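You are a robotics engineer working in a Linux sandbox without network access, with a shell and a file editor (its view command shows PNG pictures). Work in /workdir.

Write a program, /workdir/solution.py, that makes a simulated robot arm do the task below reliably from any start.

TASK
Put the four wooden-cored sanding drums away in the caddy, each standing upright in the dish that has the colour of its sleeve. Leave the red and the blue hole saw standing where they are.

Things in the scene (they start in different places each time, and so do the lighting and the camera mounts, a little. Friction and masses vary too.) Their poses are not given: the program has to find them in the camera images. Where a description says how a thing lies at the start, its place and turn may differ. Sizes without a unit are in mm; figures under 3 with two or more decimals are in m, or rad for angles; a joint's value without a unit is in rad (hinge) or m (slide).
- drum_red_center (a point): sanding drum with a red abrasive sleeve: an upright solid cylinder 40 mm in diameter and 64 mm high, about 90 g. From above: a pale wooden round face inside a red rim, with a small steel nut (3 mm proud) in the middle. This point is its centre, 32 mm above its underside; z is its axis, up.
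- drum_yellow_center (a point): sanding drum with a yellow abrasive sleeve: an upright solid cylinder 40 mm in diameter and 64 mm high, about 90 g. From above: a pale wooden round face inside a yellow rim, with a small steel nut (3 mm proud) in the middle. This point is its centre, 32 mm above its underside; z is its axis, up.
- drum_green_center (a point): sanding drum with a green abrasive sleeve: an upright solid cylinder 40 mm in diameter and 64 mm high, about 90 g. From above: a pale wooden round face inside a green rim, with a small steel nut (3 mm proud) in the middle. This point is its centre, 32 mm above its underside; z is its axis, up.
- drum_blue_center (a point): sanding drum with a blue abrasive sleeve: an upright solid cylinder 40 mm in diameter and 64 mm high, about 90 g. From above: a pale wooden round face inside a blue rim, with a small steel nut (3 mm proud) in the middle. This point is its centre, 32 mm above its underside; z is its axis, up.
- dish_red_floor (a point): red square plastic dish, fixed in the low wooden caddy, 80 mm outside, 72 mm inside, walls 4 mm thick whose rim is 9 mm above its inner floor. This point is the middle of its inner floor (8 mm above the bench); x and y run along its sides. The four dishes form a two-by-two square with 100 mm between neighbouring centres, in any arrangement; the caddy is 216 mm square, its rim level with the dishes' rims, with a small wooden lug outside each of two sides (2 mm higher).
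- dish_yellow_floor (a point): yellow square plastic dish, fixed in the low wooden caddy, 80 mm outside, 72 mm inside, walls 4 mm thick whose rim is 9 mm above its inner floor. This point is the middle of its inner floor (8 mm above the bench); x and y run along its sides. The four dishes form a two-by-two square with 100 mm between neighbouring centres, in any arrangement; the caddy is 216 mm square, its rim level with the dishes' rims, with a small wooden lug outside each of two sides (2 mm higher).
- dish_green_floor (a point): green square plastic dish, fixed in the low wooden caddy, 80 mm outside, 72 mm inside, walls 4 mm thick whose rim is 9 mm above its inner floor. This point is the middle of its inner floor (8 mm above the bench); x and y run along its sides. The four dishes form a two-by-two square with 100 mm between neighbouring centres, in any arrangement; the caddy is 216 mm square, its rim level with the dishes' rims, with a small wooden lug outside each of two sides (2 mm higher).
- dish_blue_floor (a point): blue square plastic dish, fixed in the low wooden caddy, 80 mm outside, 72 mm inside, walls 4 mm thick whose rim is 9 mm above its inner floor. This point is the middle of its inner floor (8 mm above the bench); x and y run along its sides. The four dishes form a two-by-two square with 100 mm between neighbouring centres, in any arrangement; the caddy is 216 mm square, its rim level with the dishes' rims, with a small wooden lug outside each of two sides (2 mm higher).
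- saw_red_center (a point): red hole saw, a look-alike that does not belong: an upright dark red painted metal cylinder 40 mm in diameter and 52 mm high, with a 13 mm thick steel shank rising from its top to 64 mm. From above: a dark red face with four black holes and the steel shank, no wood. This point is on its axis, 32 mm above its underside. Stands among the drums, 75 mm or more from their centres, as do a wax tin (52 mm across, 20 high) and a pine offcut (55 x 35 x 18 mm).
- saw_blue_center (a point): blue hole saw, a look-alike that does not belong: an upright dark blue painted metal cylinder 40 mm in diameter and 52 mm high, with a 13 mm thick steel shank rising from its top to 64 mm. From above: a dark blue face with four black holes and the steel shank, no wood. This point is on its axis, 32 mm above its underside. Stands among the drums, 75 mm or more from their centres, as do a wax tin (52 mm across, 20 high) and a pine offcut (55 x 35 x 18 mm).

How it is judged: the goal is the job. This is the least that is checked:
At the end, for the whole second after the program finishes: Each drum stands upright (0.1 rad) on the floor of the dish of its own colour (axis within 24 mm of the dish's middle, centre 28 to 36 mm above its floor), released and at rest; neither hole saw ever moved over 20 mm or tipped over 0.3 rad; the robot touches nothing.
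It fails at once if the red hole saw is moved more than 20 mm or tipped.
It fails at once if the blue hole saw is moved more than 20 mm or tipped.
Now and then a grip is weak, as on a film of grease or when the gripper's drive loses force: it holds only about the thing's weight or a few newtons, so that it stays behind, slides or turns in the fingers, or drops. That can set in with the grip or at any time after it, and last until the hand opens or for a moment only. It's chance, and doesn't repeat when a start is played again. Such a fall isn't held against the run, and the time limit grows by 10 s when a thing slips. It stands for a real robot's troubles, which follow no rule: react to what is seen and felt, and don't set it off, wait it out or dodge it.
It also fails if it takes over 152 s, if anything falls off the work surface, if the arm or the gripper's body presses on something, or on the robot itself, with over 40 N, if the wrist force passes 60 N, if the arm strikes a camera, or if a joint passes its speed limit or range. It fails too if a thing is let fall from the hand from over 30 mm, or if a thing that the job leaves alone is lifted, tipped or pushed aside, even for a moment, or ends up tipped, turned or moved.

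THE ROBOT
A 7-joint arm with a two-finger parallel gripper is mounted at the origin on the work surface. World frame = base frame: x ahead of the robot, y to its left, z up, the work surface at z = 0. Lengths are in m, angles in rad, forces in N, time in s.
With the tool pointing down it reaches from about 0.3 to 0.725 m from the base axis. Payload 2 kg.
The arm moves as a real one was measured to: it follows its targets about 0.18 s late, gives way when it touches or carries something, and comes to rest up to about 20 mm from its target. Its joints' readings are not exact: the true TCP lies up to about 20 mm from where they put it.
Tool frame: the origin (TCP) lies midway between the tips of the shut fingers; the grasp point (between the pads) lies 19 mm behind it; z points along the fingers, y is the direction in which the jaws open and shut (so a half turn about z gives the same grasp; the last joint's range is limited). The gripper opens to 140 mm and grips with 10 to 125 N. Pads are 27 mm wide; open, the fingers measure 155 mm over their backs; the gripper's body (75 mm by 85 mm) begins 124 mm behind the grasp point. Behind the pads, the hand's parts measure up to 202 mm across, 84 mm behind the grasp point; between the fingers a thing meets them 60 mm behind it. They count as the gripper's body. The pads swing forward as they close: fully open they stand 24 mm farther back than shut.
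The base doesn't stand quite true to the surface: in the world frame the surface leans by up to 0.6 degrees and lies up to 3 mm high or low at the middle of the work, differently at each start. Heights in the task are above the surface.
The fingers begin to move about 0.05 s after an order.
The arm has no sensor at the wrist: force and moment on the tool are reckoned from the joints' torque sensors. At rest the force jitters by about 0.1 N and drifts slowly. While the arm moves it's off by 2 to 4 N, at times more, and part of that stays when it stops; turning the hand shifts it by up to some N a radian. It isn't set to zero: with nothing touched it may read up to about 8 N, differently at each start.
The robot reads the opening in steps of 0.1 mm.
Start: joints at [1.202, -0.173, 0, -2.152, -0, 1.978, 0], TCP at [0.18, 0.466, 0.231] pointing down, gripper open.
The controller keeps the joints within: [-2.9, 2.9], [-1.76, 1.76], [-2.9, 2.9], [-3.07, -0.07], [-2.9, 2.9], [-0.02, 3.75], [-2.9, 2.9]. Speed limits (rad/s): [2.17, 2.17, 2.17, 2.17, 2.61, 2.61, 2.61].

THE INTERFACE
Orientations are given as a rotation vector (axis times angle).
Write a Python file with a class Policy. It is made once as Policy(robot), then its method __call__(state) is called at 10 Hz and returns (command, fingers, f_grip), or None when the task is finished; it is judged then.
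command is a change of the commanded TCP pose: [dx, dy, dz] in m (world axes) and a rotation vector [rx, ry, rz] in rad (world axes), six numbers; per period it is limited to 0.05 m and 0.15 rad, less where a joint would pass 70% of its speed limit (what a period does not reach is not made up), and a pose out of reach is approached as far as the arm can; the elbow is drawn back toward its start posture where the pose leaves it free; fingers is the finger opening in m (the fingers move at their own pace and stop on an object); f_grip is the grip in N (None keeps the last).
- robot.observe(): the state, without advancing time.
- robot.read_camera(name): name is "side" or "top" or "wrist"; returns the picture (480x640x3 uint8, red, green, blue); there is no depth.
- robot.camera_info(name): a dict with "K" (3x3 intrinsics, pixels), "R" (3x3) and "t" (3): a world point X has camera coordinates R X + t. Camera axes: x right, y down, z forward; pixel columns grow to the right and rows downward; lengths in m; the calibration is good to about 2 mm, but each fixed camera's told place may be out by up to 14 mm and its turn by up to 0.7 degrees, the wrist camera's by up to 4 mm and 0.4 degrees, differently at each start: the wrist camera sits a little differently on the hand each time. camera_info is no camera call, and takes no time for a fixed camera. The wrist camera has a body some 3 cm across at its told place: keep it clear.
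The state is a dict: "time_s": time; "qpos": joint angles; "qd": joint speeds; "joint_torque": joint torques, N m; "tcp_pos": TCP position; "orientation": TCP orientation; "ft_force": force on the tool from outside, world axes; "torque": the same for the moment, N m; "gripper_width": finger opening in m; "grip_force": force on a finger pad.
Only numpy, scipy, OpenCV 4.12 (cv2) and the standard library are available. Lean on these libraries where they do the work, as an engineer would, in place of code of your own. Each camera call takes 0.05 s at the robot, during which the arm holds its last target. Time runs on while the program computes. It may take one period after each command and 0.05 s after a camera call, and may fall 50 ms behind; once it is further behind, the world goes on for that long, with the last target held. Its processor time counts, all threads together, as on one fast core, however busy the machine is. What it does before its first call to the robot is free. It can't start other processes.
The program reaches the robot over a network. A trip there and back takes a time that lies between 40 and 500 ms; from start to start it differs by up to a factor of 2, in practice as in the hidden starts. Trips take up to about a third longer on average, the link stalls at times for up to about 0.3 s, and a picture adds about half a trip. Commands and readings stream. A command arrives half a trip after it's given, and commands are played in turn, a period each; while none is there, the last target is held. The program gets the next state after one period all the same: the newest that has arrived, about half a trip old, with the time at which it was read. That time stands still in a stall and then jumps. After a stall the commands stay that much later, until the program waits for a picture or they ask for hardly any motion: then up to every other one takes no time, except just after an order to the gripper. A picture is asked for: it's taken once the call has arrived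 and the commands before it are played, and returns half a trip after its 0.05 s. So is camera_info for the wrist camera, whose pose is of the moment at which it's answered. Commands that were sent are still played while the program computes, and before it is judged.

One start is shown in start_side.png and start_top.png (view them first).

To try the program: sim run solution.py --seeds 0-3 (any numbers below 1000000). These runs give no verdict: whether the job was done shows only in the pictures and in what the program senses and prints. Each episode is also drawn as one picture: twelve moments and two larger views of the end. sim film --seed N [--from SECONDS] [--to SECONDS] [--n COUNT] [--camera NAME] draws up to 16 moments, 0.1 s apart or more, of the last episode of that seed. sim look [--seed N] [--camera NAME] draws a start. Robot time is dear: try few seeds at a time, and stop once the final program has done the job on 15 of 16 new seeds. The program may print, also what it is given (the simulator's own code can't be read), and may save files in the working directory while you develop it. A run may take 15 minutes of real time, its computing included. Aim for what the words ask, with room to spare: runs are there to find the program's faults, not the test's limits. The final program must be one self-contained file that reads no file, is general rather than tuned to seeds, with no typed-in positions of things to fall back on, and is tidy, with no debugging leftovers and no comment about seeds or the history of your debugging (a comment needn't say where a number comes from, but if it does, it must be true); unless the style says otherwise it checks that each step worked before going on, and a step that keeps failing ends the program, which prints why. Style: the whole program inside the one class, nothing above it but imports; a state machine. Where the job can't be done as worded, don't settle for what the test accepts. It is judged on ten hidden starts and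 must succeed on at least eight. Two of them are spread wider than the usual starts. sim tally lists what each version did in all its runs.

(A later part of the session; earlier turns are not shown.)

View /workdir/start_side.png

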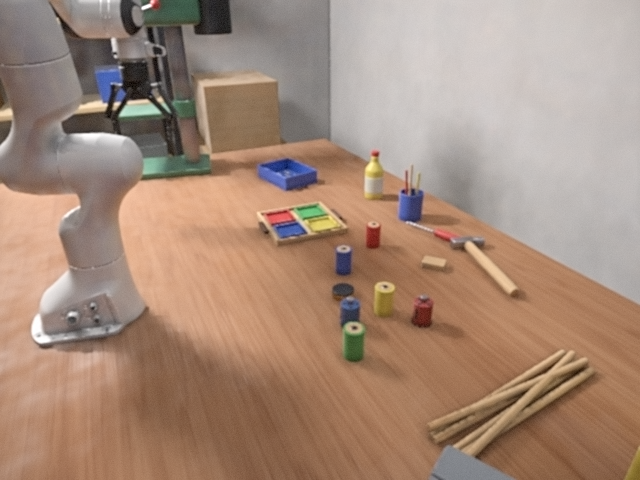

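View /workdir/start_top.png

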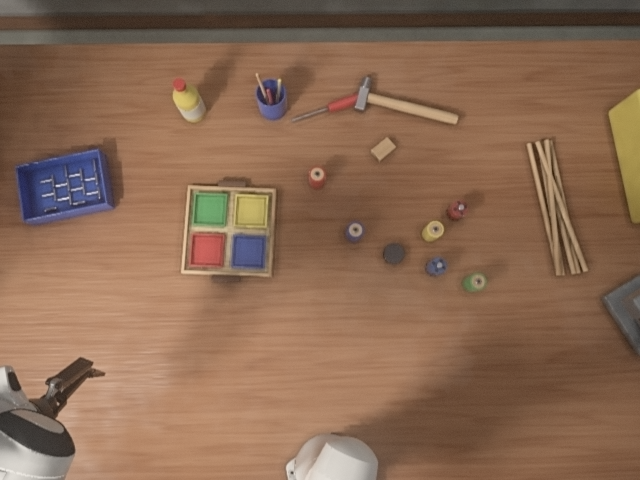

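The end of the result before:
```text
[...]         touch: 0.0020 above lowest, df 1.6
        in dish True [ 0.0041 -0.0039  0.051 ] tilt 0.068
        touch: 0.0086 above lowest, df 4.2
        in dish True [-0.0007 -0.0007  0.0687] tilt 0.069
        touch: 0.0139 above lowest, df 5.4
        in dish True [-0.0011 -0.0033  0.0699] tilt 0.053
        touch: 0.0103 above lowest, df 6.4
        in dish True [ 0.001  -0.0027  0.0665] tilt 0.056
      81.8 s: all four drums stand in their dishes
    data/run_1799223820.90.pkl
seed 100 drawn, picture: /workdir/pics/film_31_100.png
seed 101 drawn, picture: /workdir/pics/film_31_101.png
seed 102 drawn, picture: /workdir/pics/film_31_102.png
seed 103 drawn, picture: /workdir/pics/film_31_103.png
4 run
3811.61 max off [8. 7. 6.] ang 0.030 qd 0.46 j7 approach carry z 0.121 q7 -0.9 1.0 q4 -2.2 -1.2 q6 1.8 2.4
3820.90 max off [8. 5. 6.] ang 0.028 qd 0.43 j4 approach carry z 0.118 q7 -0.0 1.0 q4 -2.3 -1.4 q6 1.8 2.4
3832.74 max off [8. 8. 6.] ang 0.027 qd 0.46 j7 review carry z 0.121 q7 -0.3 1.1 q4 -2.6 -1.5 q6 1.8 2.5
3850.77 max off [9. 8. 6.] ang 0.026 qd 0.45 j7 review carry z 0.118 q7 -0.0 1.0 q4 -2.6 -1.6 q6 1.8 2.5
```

```bash
cd /workdir; sed -n '560,840p' solution.py; awk 'length>125{print FNR": "length}' solution.py
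```

```bash
cd /workdir; sed -n '840,1300p' solution.py
```

```text

    @staticmethod
    def heading(angle):
        return np.stack([np.cos(angle), np.sin(angle), np.zeros_like(angle)], -1)

    @staticmethod
    def bearing(vector):
        return np.arctan2(vector[1], vector[0])

    @staticmethod
    def wrap(angle):
        return (angle + np.pi) % (2 * np.pi) - np.pi

    @staticmethod
    def tilt(axis):
        return np.arccos(np.clip(axis[2], -1, 1))

    @staticmethod
    def angle(a, b):
        return (a * b.inv()).magnitude()

    @staticmethod
    def flat_distance(a, b):
        return np.linalg.norm((a - b)[..., :2], axis=-1)

    @staticmethod
    def pointing_down(yaw, pitch=0.0):
        """A turn of the hand; with a positive pitch its body leans toward the tool's x axis."""
        return Rotation.from_euler("ZYX", [yaw, pitch, np.pi])

    @staticmethod
    def turn_onto(a, b):
        """The smallest rotation that takes unit vector a to unit vector b."""
        return Rotation.from_quat(np.r_[np.cross(a, b), 1 + np.dot(a, b)])

    def lean_of(self, rot):
        return self.turn_onto(self.UP, rot.apply(-self.UP))

    def yaw_of(self, rot):
        return self.bearing((self.lean_of(rot).inv() * rot).apply([1, 0, 0]))

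    def turn_of(self, rot, pos):
        """The hand's yaw, counted from the direction in which the arm reaches out to pos."""
        return self.wrap(self.yaw_of(rot) - self.bearing(pos))

    def arc(self, start, goal):
        """A path that swings about the base and so keeps its distance from it."""
        polar = np.linspace(*([np.hypot(*p[:2]), self.bearing(p), p[2]] for p in (start, goal)), 30)
        return polar[:, :1] * self.heading(polar[:, 1]) + polar[:, 2:] * self.UP

    # ------------------------------------------------------------------ the map

    def bench_level(self):
        return 0.0 if self.caddy is None else self.caddy.pos[2] - self.DISH_RIM

    def at_height(self, pos, height):
        return np.array([pos[0], pos[1], self.bench_level() + height])

    def to_caddy(self, points):
        """Points in the caddy's frame, whose origin is level with the rims."""
        flat = np.reshape(points - self.caddy.pos, (-1, 3))
        return Rotation.from_euler("z", -self.caddy.yaw).apply(flat).reshape(np.shape(points))

    def off_caddy(self, points):
        """How far points lie outside the caddy."""
        return np.abs(self.to_caddy(points)[..., :2]).max(-1) - self.CADDY_HALF

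    def dish(self, colour):
        """The middle of a dish's floor."""
        centre = self.caddy.pos + Rotation.from_euler("z", self.caddy.yaw).apply(self.caddy.slots[colour])
        return centre - (self.DISH_RIM - self.DISH_FLOOR) * self.UP

    def stands_in_dish(self, drum):
        offset = self.to_caddy(drum.pos) - self.caddy.slots[drum.colour]
        return np.abs(offset[:2]).max() < 0.019 and np.hypot(*offset[:2]) < 0.020 and self.tilt(drum.axis) < 0.16

    def drum_at(self, colour, pos, axis, score=np.inf):
        """A drum for the map; score tells how sure the sighting is, range from how far it was made."""
        return SimpleNamespace(kind="drum", colour=colour, pos=pos, axis=axis, radius=self.DRUM_RADIUS, score=score, range=0.5)

    def middle(self, drum):
        return drum.pos - self.DRUM_HEIGHT / 2 * drum.axis

    def in_hand(self, top, axis):
        """A drum's pose in the tool frame; the pads let it turn about y only."""
        axis = np.array([axis[0], 0, axis[2]]) / np.hypot(axis[0], axis[2])
        return SimpleNamespace(top=np.array(top), axis=axis, tilt=self.tilt(-axis), foot=top - self.DRUM_HEIGHT * axis)

    def drum(self, colour):
        return next((t for t in self.things if (t.kind, t.colour) == ("drum", colour)), None)

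    def enter(self, new):
        """Put a thing in the map, in place of earlier sightings: drums are told by colour, the rest by place."""
        def replaced(old):
            if old.kind == "drum":
                return new.kind == "drum" and new.colour == old.colour
            if new.kind == "drum" and self.colour is not None:
                return False  # a drum that was dropped may well be this close to something
            return self.flat_distance(old.pos, new.pos) < 0.04

        self.things = [t for t in self.things if not replaced(t)] + [new]

    def obstacles(self):
        return [t for t in self.things if (t.kind, t.colour) != ("drum", self.colour)]

    def gap(self, points, thing):
        """The distance, seen from above, from points to a thing."""
        lying = thing.kind == "drum" and self.tilt(thing.axis) > self.LYING
        centres = [thing.pos - depth * thing.axis for depth in (0.01, 0.032, 0.054)] if lying else [thing.pos]
        return np.min([self.flat_distance(points, centre) for centre in centres], 0) - thing.radius

    def room(self, points, low_allowance=0.0):
        """The distance from points to the nearest thing other than the drum being worked on."""
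        return np.min([self.gap(points, t) + low_allowance * (t.kind == "low") for t in self.obstacles()], 0)

    def update_things(self, view):
        """Enter a picture's things in the map; of two sightings of a thing the one from nearer counts."""
        for new in self.standing_things(view) + self.low_things(view):
            new.range = np.linalg.norm(new.pos - view.pos) + self.flat_distance(new.pos, view.pos)
            nearby = [t for t in self.things if self.flat_distance(t.pos, new.pos) < 0.04]
            same = [t for t in nearby if (t.kind, t.colour) == (new.kind, new.colour)]
            if any(t.range < new.range - 0.03 for t in same):
                continue
            if new.kind != "drum" and any(t.kind not in (new.kind, "low") for t in nearby):
                continue
            known = any((t.kind, t.colour) == (new.kind, new.colour) for t in self.things)
            if new.kind == "saw" and known and not same and self.colour is not None:
                continue  # saws stay where the survey saw them; this is a glint on something else
            self.enter(new)

    # ------------------------------------------------------------------ planning

    def plan_grasp(self, drum, present=None):
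        """The hand's turn (rot), the TCP when gripping (pos) and just before (above), the opening
        and the room left around the fingers.

        A standing drum is gripped along its axis, with the fingers as far from its neighbours as
        can be; the present turn of the hand, if given, is kept when it leaves enough room.
        """
        if self.tilt(drum.axis) > self.LYING:
            return self.plan_lying_grasp(drum)
        turns = np.linspace(-np.pi / 2, np.pi / 2, 37)
        if present is not None:
            turns = np.r_[self.turn_of(present, drum.pos), turns]
        yaws = self.bearing(drum.pos) + turns
        fingers = drum.pos + self.heading(yaws + np.pi / 2)[:, None] * np.array([[-0.05], [-0.038], [0.038], [0.05]])
        room = self.room(fingers, 0.02).min(1) - self.PAD_HALF
        best = np.argmax(np.minimum(room, 0.03) - 0.004 * np.abs(turns))
        if present is not None and room[0] > min(0.012, room[best] - 0.004):
            best = 0
        axis = drum.axis if self.tilt(drum.axis) > 0.17 else self.UP
        return SimpleNamespace(rot=self.turn_onto(self.UP, axis) * self.pointing_down(yaws[best]), room=room[best],
                               pos=drum.pos - self.GRIP_DEPTH * axis, above=drum.pos + 0.014 * axis, opening=self.OPENING)

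    def plan_lying_grasp(self, drum):
        """Grip across the drum, leaning toward its top as far as the arm and the neighbours allow.

        The rest of the quarter turn that stands the drum up is then a lean the other way.
        """
        middle = self.middle(drum)
        options = []
        for lean in np.linspace(0.0, self.MAX_LEAN, 9):
            rot = self.facing(drum, lean)
            for opening in (self.OPENING, self.NARROW_OPENING):
                backs = rot.apply([(x, side * (opening / 2 + thickness), z) for x in (-self.PAD_HALF, 0, self.PAD_HALF)
                                   for side in (-1, 1) for thickness, z in ((0.008, 0), (0.012, -0.03), (0.02, -0.06))])
                for shift in (0.005, 0.016, -0.005, -0.014):
                    pos = middle + shift * drum.axis + rot.apply([0, 0, 0.014])
                    room = self.room(pos + backs).min()
                    merit = min(room, 0.008) - self.strain(pos, rot) + 0.01 * lean + 0.1 * opening - 0.2 * abs(shift - 0.005)
                    options.append((merit, SimpleNamespace(rot=rot, pos=pos, above=pos + 0.07 * self.UP, opening=opening, room=room)))
        return max(options, key=lambda option: option[0])[1]

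    def facing(self, drum, lean):
        """The hand's turn with the jaws across a lying drum and the camera toward its top."""
        bearing = self.bearing(self.middle(drum))
        turn = np.clip(self.wrap(self.bearing(-drum.axis) - bearing), -self.MAX_TURN, self.MAX_TURN)
        return self.pointing_down(bearing + turn, -lean)

    def strain(self, pos, rot):
        """How far a pose would put the wrist outside its comfortable range."""
        back = rot.apply(-self.UP)
        radius = np.hypot(*(pos + self.WRIST_HEIGHT * back)[:2]) - self.WRIST_OFFSET * back[2]
        return max(self.WRIST_REACH[0] - radius, radius - self.WRIST_REACH[1], 0)

    def end_viewpoint(self, drum):
        """A pose from which the camera sees a lying drum's top as squarely as the arm allows."""
        options = []
        for lean in np.linspace(0.0, self.MAX_LEAN, 5):
            rot = self.facing(drum, lean)
            for distance in np.linspace(0.0, 0.04 + 0.18 * lean, 4):
                pos = self.at_height(self.middle(drum) + distance * drum.axis, self.HOVER_HEIGHT)
                options.append((distance + 0.25 * lean - 20 * self.strain(pos, rot), pos, rot))
        return max(options, key=lambda option: option[0])[1:]

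    def upright_rotation(self, yaw):
        """The hand's turn that holds the drum upright, or as nearly as is safe for the wrist."""
        pitch = np.arctan2(-self.held.axis[0], -self.held.axis[2]) if self.held.tilt > 0.12 else 0.0
        return self.pointing_down(yaw, np.clip(pitch, -1.33, 1.33))

    def free_spot(self):
        """A point on the bench, and the hand's turn, with room for the drum and for the leaning hand."""
        options = []
        for bearing in np.linspace(self.stops[-1] - 0.1, self.stops[0] + 0.5, 22):
            for radius in (0.40, 0.45, 0.50, 0.55):
                for side in (-np.pi / 2, np.pi / 2):
                    spot = self.at_height(radius * self.heading(bearing), 0.0)
                    rot = self.upright_rotation(bearing + side)
                    hand = spot + np.linspace(0.05, 0.22, 5)[:, None] * rot.apply(-self.UP)
                    room = min(self.room(spot) - 0.085, self.off_caddy(spot) - 0.06, self.room(hand, 0.04).min() - 0.09, 0.02)
                    effort = (self.flat_distance(spot, self.target_pos) + 0.5 * self.flat_distance(spot, self.caddy.pos)
                              + 0.1 * abs(side - self.turn_of(self.target_rot, self.target_pos)))
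                    options.append((room - 0.02 * effort, spot, rot))
        return max(options, key=lambda option: option[0])[1:]

    def route(self, start, goal):
        """A smooth curve from start to goal that passes over as few things as it can, saws least of all."""
        side = self.heading(self.bearing(goal - start) + np.pi / 2)
        bends = np.stack(np.meshgrid(*[np.linspace(-0.24, 0.24, 13)] * 2), -1).reshape(-1, 2, 1, 1)
        u = np.linspace(0, 1, 40)[:, None]
        paths = start + u * (goal - start) + 3 * u * (1 - u) * ((1 - u) * bends[:, 0] + u * bends[:, 1]) * side
        cost = 1 + 1.5 * (self.off_caddy(paths) < self.DRUM_RADIUS)
        for other in self.obstacles():
            gap = self.gap(paths, other) - self.DRUM_RADIUS
            cost = cost + (40 if other.kind == "saw" else 12) * np.clip(1 - gap / 0.05, 0, None) ** 2
        radius = np.linalg.norm(paths[..., :2], axis=-1)
        cost = cost + 100 * ((radius < self.REACH[0] + 0.05) | (radius > self.REACH[1] - 0.04))
        lengths = np.linalg.norm(np.diff(paths, axis=1), axis=-1)
        return paths[np.argmin((cost[:, 1:] * lengths).sum(1))]

    # ------------------------------------------------------------------ pictures

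    def look(self):
        """A wrist picture with the camera's pose; the arm must be at rest. It also times the network."""
        asked = self.robot.observe()["time_s"]
        rgb = self.robot.read_camera("wrist")
        self.state = self.robot.observe()
        trip = np.clip((self.state["time_s"] - asked - 0.05) / 1.5, 0.05, 0.6)
        self.trip = 0.7 * self.trip + 0.3 * trip if self.trip else trip
        pos, rot = self.tcp()
        view = self.make_view(rgb, self.lens, pos + rot.apply(self.mount_pos), rot.as_matrix() @ self.mount_rot)
        view.clear = self.clear_of_hand(view)
        return view

    def make_view(self, rgb, lens, pos, rot):
        rgb = rgb.astype(np.float32) / 255
        hue, sat, val = cv2.split(cv2.cvtColor(cv2.GaussianBlur(rgb, (3, 3), 0.6), cv2.COLOR_RGB2HSV))
        hue = (hue + 60) % 360 - 60
        return SimpleNamespace(rgb=rgb, hue=hue, sat=sat, val=val, lens=lens, pos=pos, rot=rot, standing=None)

    @staticmethod
    def project(view, points):
        pixels = (points - view.pos) @ view.rot @ view.lens.T
        return pixels[..., :2] / pixels[..., 2:]

    @staticmethod
    def onto_plane(view, pixels, point, normal=UP):
        """Where the pixels' rays meet a plane."""
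        pixels = np.asarray(pixels, float)
        rays = np.concatenate([pixels, np.ones_like(pixels[..., :1])], -1) @ np.linalg.inv(view.lens).T @ view.rot.T
        return view.pos + rays * ((point - view.pos) @ normal / (rays @ normal))[..., None]

    def sample(self, image, pixels, order=1):
        """An image's values at pixels; zero outside it."""
        if image.ndim == 3:
            return np.stack([self.sample(image[..., i], pixels) for i in range(3)], -1)
        if image.dtype == bool:
            return self.sample(image.view(np.uint8), pixels) > 0.5
        return map_coordinates(image, [pixels[..., 1], pixels[..., 0]], output=np.float32, order=order)

    def sharpen_edges(self, view, edges, steps):
        """Move rough edge pixels to where the colour is halfway between that a step before and a step after."""
        along = np.linspace(-1, 1, 21)[:, None]
        for _ in range(4):
            rgb = self.sample(view.rgb, edges[:, None] + along * steps[:, None])
            rgb /= (rgb.sum(-1, keepdims=True) + 1e-3) ** 0.75  # so that shadows count for little
            before, change = rgb[:, :3].mean(1), rgb[:, -3:].mean(1) - rgb[:, :3].mean(1)
            share = np.einsum("nkc,nc->nk", rgb - before[:, None], change) / (np.sum(change ** 2, 1)[:, None] + 1e-6)
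            edges = edges + (1 - 2 * np.clip(3 * share - 1, 0, 1).mean(1))[:, None] * steps
        return edges

348: 130
638: 127
730: 134
769: 126
890: 129
940: 133
986: 130
1023: 130
1058: 127
1084: 147
1138: 127
1190: 126
```

```text

    @staticmethod
    def blobs(mask, least_area, opening=3):
        """The outer outlines of a mask's patches, also of those that lie within others."""
        mask = cv2.morphologyEx(mask.astype(np.uint8), cv2.MORPH_OPEN, np.ones((opening, opening), np.uint8))
        contours = cv2.findContours(mask, cv2.RETR_LIST, cv2.CHAIN_APPROX_NONE)[0]
        return [c[:, 0] for c in contours if -cv2.contourArea(c, oriented=True) >= least_area]

    def colour_mask(self, view, colour):
        low, high = self.hues[colour]
        return (view.hue > low) & (view.hue < high) & (view.sat > 0.18) & (view.val > 0.12)

    def learn_yellow(self, views):
        """Put the border between wood and yellow according to the hue of the one large yellow patch."""
        patches = [v.hue[cv2.erode(np.uint8((v.hue > 35) & (v.hue < 70) & (v.sat > 0.28) & v.clear), np.ones((35, 35))) > 0]
                   for v in views]
        yellow = np.concatenate(patches)
        if len(yellow) > 100:
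            border = 0.38 * 30 + 0.62 * np.median(yellow)  # wood's hue is about 30
            self.hues["wood"] = (self.hues["wood"][0], border)
            self.hues["yellow"] = (border, self.hues["yellow"][1])

    def pad_setback(self, opening):
        """How far the fingertips stand behind the TCP: they swing on an arc."""
        return 0.024 * (max(opening, 0.0) / self.FULL_OPENING) ** 2.3

    def clear_of_hand(self, view):
        """The pixels that are neither at the picture's border nor behind a finger."""
        pos, rot = self.tcp()
        half, tip = self.state["gripper_width"] / 2, -self.pad_setback(self.state["gripper_width"])
        # Cross-sections of a finger: half width in x, inner and outer y, z.
        sections = [(0.0155, half - 0.002, half + 0.010, tip + 0.002), (0.0155, half - 0.002, half + 0.014, tip - 0.055),
                    (0.018, half - 0.002, half + 0.030, tip - 0.070), (0.020, 0.6 * half, half + 0.045, tip - 0.110)]
        clear = np.zeros(view.hue.shape, np.uint8)
        clear[3:-3, 3:-3] = 1
        for side in (-1, 1):
            for pair in zip(sections, sections[1:]):
                corners = [(x, side * y, z) for w, *ys, z in pair for x in (-w, w) for y in ys]
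                cv2.fillConvexPoly(clear, cv2.convexHull(np.int32(self.project(view, pos + rot.apply(corners)))), 0)
        return clear > 0

    def clear_of_drums(self, view):
        """The pixels that show neither the hand nor a drum, held or standing."""
        drums = [(t.pos, t.axis) for t in self.things if t.kind == "drum" and t.colour != self.colour]
        if self.held is not None and not self.grip_is_weak():
            pos, rot = self.tcp()
            drums.append((pos + rot.apply(self.held.top), rot.apply(self.held.axis)))
        clear = np.uint8(view.clear)
        for top, axis in drums:
            if self.off_caddy(top) < self.DRUM_RADIUS and self.flat_distance(top, view.pos) < 0.3:
                ends = [self.ring(view, top - depth * axis, axis, [self.DRUM_RADIUS + 0.003]) for depth in (0, self.DRUM_HEIGHT)]
                cv2.fillConvexPoly(clear, cv2.convexHull(np.int32(ends).reshape(-1, 2)), 0)
        return clear > 0

    def mount_error(self, rgb):
        """The shift of the wrist camera that lays the open fingertips' outline on the picture."""
        half, tip, pad = self.FULL_OPENING / 2, -self.pad_setback(self.FULL_OPENING), self.PAD_HALF
        camera = SimpleNamespace(lens=self.lens, pos=self.mount_pos, rot=self.mount_rot)
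        points, outward = [], []
        for side in (-1, 1):
            corners = np.array([(-pad, half + 0.006, tip), (-pad, half, tip), (pad, half, tip), (pad, half, tip - 0.03)])
            corners[:, 1] *= side
            for a, b in zip(corners, corners[1:]):
                du, dv = self.project(camera, b) - self.project(camera, a)
                points += list(np.linspace(a, b, 10)[1:-1])
                outward += [side * np.array([dv, -du]) / np.hypot(du, dv)] * 8
        points, outward = np.array(points), 1.5 * np.array(outward)
        light = np.sqrt(cv2.GaussianBlur(rgb[..., 0], (0, 0), 1.0))
        best = np.zeros(3)
        for span, count in ((0.008, 17), (0.001, 9)):
            shifts = best + np.stack(np.meshgrid(*[np.linspace(-span, span, count)] * 3), -1).reshape(-1, 3)
            pixels = self.project(camera, points - shifts[:, None])
            contrast = (self.sample(light, pixels + outward) - self.sample(light, pixels - outward)).mean(1)
            best = shifts[np.argmax(contrast)]
        return best if contrast.max() > 0.06 else np.zeros(3)

    def top_view(self):
        info = self.robot.camera_info("top")
        rot = np.array(info["R"]).T
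        view = self.make_view(self.robot.read_camera("top"), np.array(info["K"]), -rot @ np.array(info["t"]), rot)
        self.state = self.robot.observe()
        return view

    def patches_in_reach(self, view, mask, least_area):
        """The outlines, as points just above the bench, of a mask's patches within the arm's reach."""
        patches = [self.onto_plane(view, outline, 0.04 * self.UP) for outline in self.blobs(mask, least_area, 2)]
        return [p for p in patches if self.REACH[0] - 0.03 < np.hypot(*p.mean(0)[:2]) < self.REACH[1] + 0.03]

    def coloured_points(self):
        """Points on the outlines of what the top camera sees in colour, leaving out the robot."""
        view = self.top_view()
        coloured = (np.abs(view.hue - np.median(view.hue)) > 8) & (view.sat > 0.28) & (view.val > 0.25)
        return np.array([point for patch in self.patches_in_reach(view, coloured, 12) for point in patch
                         if abs(self.bearing(patch.mean(0)) - self.bearing(self.target_pos)) > 0.25])

    def stray_patches(self):
        """Where the top camera sees the sought drum's colour apart from its dish and the saws, largest first."""
        view = self.top_view()
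        known = [self.dish(self.colour)] + [t.pos for t in self.things if (t.kind, t.colour) == ("saw", self.colour)]
        patches = self.patches_in_reach(view, self.colour_mask(view, self.colour) & (view.sat > 0.25), 80)
        stray = [p for p in patches if np.ptp(p, axis=0).max() < 0.1 and self.flat_distance(np.array(known), p.mean(0)).min() > 0.04]
        return [p.mean(0) for p in sorted(stray, key=len, reverse=True)[:2]]

    # ------------------------------------------------------------------ drums, saws and other things

    def steel_spots(self, view):
        """The centres of the small grey patches, largest first: drums' nuts and saws' shanks."""
        outlines = sorted(self.blobs(view.sat < 0.17, 20, 3), key=cv2.contourArea, reverse=True)
        spots = [outline.mean(0) for outline in outlines if len(outline) < 220]
        return [spot for spot in spots if self.sample(view.clear, spot[None])[0]]

    def ring(self, view, centre, axis, radii):
        """Pixels of circles about an axis, as [direction, radius, (u, v)]."""
        spokes = self.turn_onto(self.UP, axis).apply(self.heading(np.linspace(0, 2 * np.pi, 48, endpoint=False)))
        return self.project(view, centre + spokes[:, None] * np.asarray(radii)[:, None])

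    def materials(self, view, pixels):
        """For wood and for each colour, which of the pixels show it."""
        hue, sat = self.sample(view.hue, pixels, 0), self.sample(view.sat, pixels, 0)
        return {name: (hue > low) & (hue < high) & (sat > 0.15) for name, (low, high) in self.hues.items()}

    def sleeveness(self, view, pixels, colour):
        """How far the pixels' colour lies from wood toward a sleeve's, whatever their brightness."""
        rgb = self.sample(view.rgb, pixels)
        return np.minimum(rgb @ self.SLEEVE_CONTRAST[colour] / (rgb.sum(-1) + 0.02), 0.28)  # green is no more than yellow

    def fit_face(self, view, centre, axis, colour):
        """A drum's pose from the outline of the wooden disc in its coloured rim, given a guess; or None."""
        frame = self.turn_onto(self.UP, axis).as_matrix()
        pose = np.r_[centre, 0, 0]

        def normal(pose):
            return frame @ [pose[3], pose[4], 1] / np.sqrt(1 + pose[3] ** 2 + pose[4] ** 2)

        def misfit(pose):
            gaps = np.linalg.norm(self.onto_plane(view, edges, pose[:3], normal(pose)) - pose[:3], axis=1)
            return np.r_[gaps - self.CORE_RADIUS, 0.0006 * pose[3:]]

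        for span in (0.0075, 0.005):
            pixels = self.ring(view, pose[:3], normal(pose), self.CORE_RADIUS + np.arange(-span, span, 0.00025))
            profile = self.sleeveness(view, pixels, colour)
            rise = profile[:, 12:] - profile[:, :-12]
            rays = np.flatnonzero(rise.max(1) > 0.025)
            if len(rays) < 28:
                return None
            edges = self.sharpen_edges(view, pixels[rays, rise[rays].argmax(1) + 6], pixels[rays, 10] - pixels[rays, 0])
            fit = least_squares(misfit, pose, loss="cauchy", f_scale=0.0004, x_scale=[0.001, 0.001, 0.005, 0.1, 0.1], max_nfev=15)
            pose = fit.x
        rim = self.materials(view, self.ring(view, pose[:3], normal(pose), [0.018]))
        if np.sum(np.abs(fit.fun[:-2]) < 0.0006) < 28 or any(rim[c].mean() > 0.5 for c in self.COLOURS if c != colour):
            return None
        # A disc looks the same with its axis mirrored about the line of sight: take the one nearer the guess.
        sight = (view.pos - pose[:3]) / np.linalg.norm(view.pos - pose[:3])
        mirrored = 2 * (normal(pose) @ sight) * sight - normal(pose)
        return self.drum_at(colour, pose[:3], max(normal(pose), mirrored, key=lambda a: a @ axis))

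    def face_near(self, view, pos, axes, within, colour):
        """The drum of a colour whose top face shows near pos, its axis close to one of those given; or None."""
        cell, rim = 0.001, 20
        count = int(within / cell) + rim
        x, y = np.meshgrid(*[np.arange(-count, count + 1) * cell] * 2)
        radius = np.hypot(*np.mgrid[-rim:rim + 1, -rim:rim + 1]) * cell
        ring, disc = (radius > 0.0165) & (radius < 0.0195), (radius > 0.008) & (radius < 0.014)
        template = np.float32(ring / ring.sum() - disc / disc.sum())
        guesses = []
        for axis in axes:
            plane = pos + np.stack([x, y, 0 * x], -1) @ self.turn_onto(self.UP, axis).as_matrix().T
            plan = np.maximum(self.sleeveness(view, self.project(view, plane), colour), self.WOOD_CONTRAST[colour])
            match = cv2.matchTemplate(np.float32(plan), template, cv2.TM_CCORR)
            row, column = np.unravel_index(match.argmax(), match.shape)
            guesses.append((match.max(), plane[row + rim, column + rim], axis))
        for _, centre, axis in sorted(guesses, key=lambda guess: -guess[0])[:3]:
            drum = self.fit_face(view, centre, axis, colour)
            if drum is not None and abs(np.linalg.norm(drum.pos - view.pos) - np.linalg.norm(centre - view.pos)) < 0.04:
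                return drum
        return None

    def standing_things(self, view):
        """The standing drums and the saws in a picture, by the centres of their tops."""
        if view.standing is None:
            view.standing = []
            for spot in self.steel_spots(view):
                top = self.onto_plane(view, spot, self.at_height(view.pos, self.DRUM_HEIGHT))
                if np.hypot(*top[:2]) > self.REACH[1] + 0.05 or any(self.flat_distance(t.pos, top) < 0.02 for t in view.standing):
                    continue
                core = self.materials(view, self.ring(view, top, self.UP, [0.010, 0.012]))
                if core["wood"].mean() > 0.5:
                    rim = self.materials(view, self.ring(view, top, self.UP, [0.017, 0.018, 0.019]))
                    colour = max(self.COLOURS, key=lambda c: rim[c].mean())
                    drum = self.fit_face(view, top, self.UP, colour) if rim[colour].mean() > 0.25 else None
                    if drum is not None and self.tilt(drum.axis) < self.LYING and abs(drum.pos[2] - top[2]) < 0.04:
                        view.standing.append(drum)
                    continue
                face = self.materials(view, self.ring(view, top - 0.012 * self.UP, self.UP, [0.012, 0.015, 0.018]))
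                for colour in ("red", "blue"):
                    if face[colour].mean() > 0.45 and self.off_caddy(top) > 0:
                        view.standing.append(SimpleNamespace(kind="saw", colour=colour, pos=top, radius=self.DRUM_RADIUS))
        return view.standing

    def standing_drum(self, view, colour, expected=None):
        """The standing drum of a colour, by its nut or else by its face near where it is expected; or None."""
        drum = next((t for t in self.standing_things(view) if (t.kind, t.colour) == ("drum", colour)), None)
        if drum is None and expected is not None:
            drum = self.face_near(view, self.at_height(expected, self.DRUM_HEIGHT), [self.UP], 0.04, colour)
        return drum if drum is not None and self.tilt(drum.axis) < self.LYING else None

    def find_drum(self, view, expected):
        """A drum near its expected pose, standing or lying as expected; or None."""
        if self.tilt(expected.axis) < self.LYING:
            return self.standing_drum(view, expected.colour, expected.pos)
        axes = self.heading(self.bearing(expected.axis) + np.array([0, -0.6, 0.6]))
        raised = np.cos(0.35) * axes + np.sin(0.35) * self.UP
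        drum = self.face_near(view, expected.pos, np.r_[axes, raised], 0.05, expected.colour)
        return drum if drum is not None and self.tilt(drum.axis) > self.LYING else None

    def still_lies(self, view, drum):
        """Whether a drum was lying and its sleeve still shows all over that place."""
        side = np.cross(self.UP, drum.axis)
        points = self.middle(drum) + np.array([a * drum.axis + b * side for a in (-0.02, 0, 0.01) for b in (-0.011, 0, 0.011)])
        shows = self.sample(self.colour_mask(view, drum.colour), self.project(view, points + 0.012 * self.UP))
        return self.tilt(drum.axis) > self.LYING and shows.mean() > 0.7

    def find_held(self, view, expected):
        """The pose, in the tool frame, of the drum between the fingers; or None."""
        pos, rot = self.tcp()
        axes = Rotation.from_euler("y", [[0], [-0.4], [0.4]]).apply(expected.axis)
        for guesses in (axes[:1], axes[1:]):
            drum = self.face_near(view, pos + rot.apply(expected.top), rot.apply(guesses), 0.03, self.colour)
            if drum is not None:
                held = self.in_hand(*rot.inv().apply([drum.pos - pos, drum.axis]))
                if abs(held.top[1]) < 0.008 and held.top[2] < 0.015:
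                    return held
        return None

    def low_things(self, view):
        """Small things, seen whole, that stand out from the bench by their hue: the tin and the offcut."""
        odd = (np.abs(view.hue - np.median(view.hue[::4, ::4])) > 4.5) | ~view.clear
        found = []
        for outline in self.blobs(odd, 300, 3):
            points = self.onto_plane(view, outline, self.at_height(view.pos, 0.02))
            centre, radius = cv2.minEnclosingCircle(np.float32(points[:, :2]))
            inner = (outline + outline.mean(0)) / 2
            seen = self.materials(view, inner)
            vivid = np.any([seen[c] for c in self.COLOURS], 0) & (self.sample(view.sat, inner) > 0.3)
            if 0.022 < radius < 0.045 and vivid.mean() < 0.3 and self.sample(view.clear, outline).all() and self.off_caddy(points.mean(0)) > 0.025:
                found.append(SimpleNamespace(kind="low", colour=None, pos=self.at_height(centre, 0.02), radius=radius))
        return found

    def spot_drum(self, view, expected):
        """The drum being worked on, wherever and however it is in the picture; or None."""
        drum = self.standing_drum(view, self.colour, expected) or self.lying_drum(view)
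        if drum is not None and self.tilt(drum.axis) > self.LYING:
            return self.standing_drum(view, self.colour, self.middle(drum)) or drum
        return drum

    def lying_drum(self, view):
        """The rough pose of the drum being worked on, lying on its side; or None.

        In a plan view, finds the drum-sized rectangle that is filled with the drum's colour, has an
        edge on every side, and covers colour that its dish and the saws do not account for.
        """
        cell, count = 0.002, 300
        grid = np.stack(np.meshgrid(*[(np.arange(count) - count / 2) * cell] * 2, [0.0]), -1)[:, :, 0]
        grid = grid + self.at_height(view.pos, 0.03)
        pixels = np.float32(self.project(view, grid))
        pixels[(grid - view.pos) @ view.rot[:, 2] < 0.05] = -1
        colour = self.sample(self.colour_mask(view, self.colour) & view.clear, pixels)
        colour &= np.hypot(grid[..., 0], grid[..., 1]) < self.REACH[1] + 0.06
        for saw in (t for t in self.things if (t.kind, t.colour) == ("saw", self.colour)):
            shaft = saw.pos - np.linspace(0.01, self.DRUM_HEIGHT, 4)[:, None] * self.UP
            for point in self.onto_plane(view, self.project(view, shaft), grid[0, 0]):
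                colour &= self.flat_distance(grid, point) > 0.025
        colour = cv2.morphologyEx(colour.view(np.uint8), cv2.MORPH_OPEN, np.ones((5, 5), np.uint8)) > 0
        in_caddy = self.to_caddy(self.onto_plane(view, pixels, self.caddy.pos))
        stray = colour & (np.abs(in_caddy - self.caddy.slots[self.colour])[..., :2].max(-1) > self.DISH_HALF + 0.005)
        if not colour.any():
            return None
        rows, columns = (slice(max(i.min() - 8, 0), i.max() + 9) for i in np.nonzero(colour))
        grid, pixels, colour, stray = (a[rows, columns] for a in (grid, pixels, colour, stray))
        light = np.log(self.sample(cv2.GaussianBlur(view.rgb, (0, 0), 1.0), pixels) + 0.05)
        slope_x, slope_y = (cv2.Sobel(light, cv2.CV_32F, *order, scale=0.25) for order in ((1, 0), (0, 1)))
        x, y = np.meshgrid(*[np.arange(-22, 23) * cell] * 2)

        def mean_over(image, region):
            return cv2.filter2D(np.float32(image), -1, np.float32(region / region.sum()), borderType=cv2.BORDER_CONSTANT)

        def edge_across(angle):
            slope = np.abs(slope_x * np.cos(angle) + slope_y * np.sin(angle)).max(-1)
            return cv2.dilate(np.float32(np.minimum(slope / 0.2, 1)), np.ones((2, 2), np.uint8))

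        best = (-np.inf, None, None)
        for angle in np.linspace(0, np.pi, 18, endpoint=False):
            along, across = x * np.cos(angle) + y * np.sin(angle), y * np.cos(angle) - x * np.sin(angle)
            body = (np.abs(along) < 0.029) & (np.abs(across) < 0.016)
            flank, end = edge_across(angle + np.pi / 2), edge_across(angle)
            sides = [mean_over(flank, (np.abs(along) < 0.028) & (np.abs(across - s * 0.0195) < 0.0015)) for s in (-1, 1)]
            sides += [mean_over(end, (np.abs(across) < 0.015) & (np.abs(along - s * 0.033) < 0.0015)) for s in (-1, 1)]
            filled = mean_over(colour, body)
            score = (np.mean(sides, 0) + np.min(sides, 0)) / 2 + np.minimum(3 * mean_over(stray, body), 0.6) + 2 * (filled - 1)
            peak = np.unravel_index(np.argmax(score), score.shape)
            best = max(best, (score[peak], grid[peak], self.heading(angle)), key=lambda b: b[0])
        score, middle, axis = best
        if score < self.FAIR_SIGHTING:
            return None
        # A drum topples head first, so the likelier top is the end farther from where it was last.
        axis = axis if axis @ (middle - self.last_seen) > 0 else -axis
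        return self.drum_at(self.colour, middle + self.DRUM_HEIGHT / 2 * axis, axis, score)

    # ------------------------------------------------------------------ the caddy

    def find_dishes(self, view):
        """The dishes that a picture shows whole: coloured squares of the right size."""
        dishes = {}
        for colour in self.COLOURS:
            for outline in self.blobs(self.colour_mask(view, colour), 1500, 9):
                points = np.float32(self.onto_plane(view, outline, self.DISH_RIM * self.UP)[:, :2])
                centre, sides, _ = cv2.minAreaRect(points)
                whole = self.sample(view.clear, outline).mean() > 0.95
                if whole and 0.070 < min(sides) and max(sides) < 0.095 and cv2.contourArea(points) > 0.85 * np.prod(sides):
                    pos = np.r_[centre, self.DISH_RIM]
                    dishes[colour] = SimpleNamespace(pos=pos, offset=self.flat_distance(pos, view.pos), view=view)
        return dishes

    def locate_caddy(self, dishes):
        """Set the caddy's pose, and each dish's place in it, from the four dishes. True if they fit."""
        view = min(dishes.values(), key=lambda d: d.offset).view
        dishes = {**dishes, **self.find_dishes(view)}
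        centre = np.mean([d.pos for d in dishes.values()], 0)
        yaw = np.angle(-sum(np.exp(4j * self.bearing(d.pos - centre)) for d in dishes.values())) / 4
        slots = {c: np.sign(Rotation.from_euler("z", -yaw).apply(d.pos - centre)) * [1, 1, 0] * self.DISH_PITCH / 2
                 for c, d in dishes.items()}
        self.caddy = SimpleNamespace(pos=centre, yaw=yaw, slots=slots)
        self.refine_caddy(view, height_weight=0.01)
        return len({tuple(s) for s in slots.values()}) == 4 and all(
            self.flat_distance(d.pos, self.dish(c)) < 0.03 for c, d in dishes.items())

    def refine_caddy(self, view, height_weight=0.4):
        """Fit the caddy's pose to the outer edges of the dishes' rims, if enough of them are seen."""
        offsets = np.arange(-0.022, 0.018, 0.0005)
        marks, normals, edges, steps = [], [], [], []
        turn = Rotation.from_euler("z", self.caddy.yaw)
        open_view = self.clear_of_drums(view)
        for colour, slot in self.caddy.slots.items():
            mask = self.colour_mask(view, colour)
            for normal in self.heading(np.arange(4) * np.pi / 2):
                local = slot + self.DISH_HALF * normal + np.linspace(-0.028, 0.028, 9)[:, None] * np.cross(self.UP, normal)
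                points, outward = self.caddy.pos + turn.apply(local), turn.apply(normal)
                if (view.pos - points[0]) @ outward > 0.07:  # too much of the wall below this edge is in sight
                    continue
                pixels = self.project(view, points[:, None] + offsets[:, None] * outward)
                for mark, ray, inside, clear in zip(local, pixels, self.sample(mask, pixels), self.sample(open_view, pixels)):
                    last = len(offsets) - 1 - inside[::-1].argmax()
                    if 5 <= last < len(offsets) - 5 and clear[last - 5:last + 6].all():
                        marks.append(mark)
                        normals.append(normal)
                        edges.append(ray[last])
                        steps.append(ray[last + 5] - ray[last])
        if len(edges) < 20:
            return False
        edges = self.sharpen_edges(view, np.array(edges), np.array(steps))
        start = np.r_[self.caddy.pos, self.caddy.yaw, 0]  # the last unknown lets all rims look a little wider

        def misfit(pose):
            seen = Rotation.from_euler("z", -pose[3]).apply(self.onto_plane(view, edges, pose[:3]) - pose[:3])
            return np.sum((seen - marks) * normals, 1) - pose[4]

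        pose, weights = start, np.ones(len(edges))
        prior = np.array([0.15, 0.15, height_weight, 0.005, 1.0])
        for scale in (0.006, 0.003, 0.0015, 0.001):
            pose = least_squares(lambda p: np.r_[weights * misfit(p), prior * (p - start)], pose, method="lm").x
            weights = 1 / (1 + (misfit(pose) / scale) ** 2)
        if np.sum(np.abs(misfit(pose)) < 0.002) < max(18, 0.5 * len(edges)):
            return False
        self.caddy.pos, self.caddy.yaw = pose[:3], pose[3]
        return True
```

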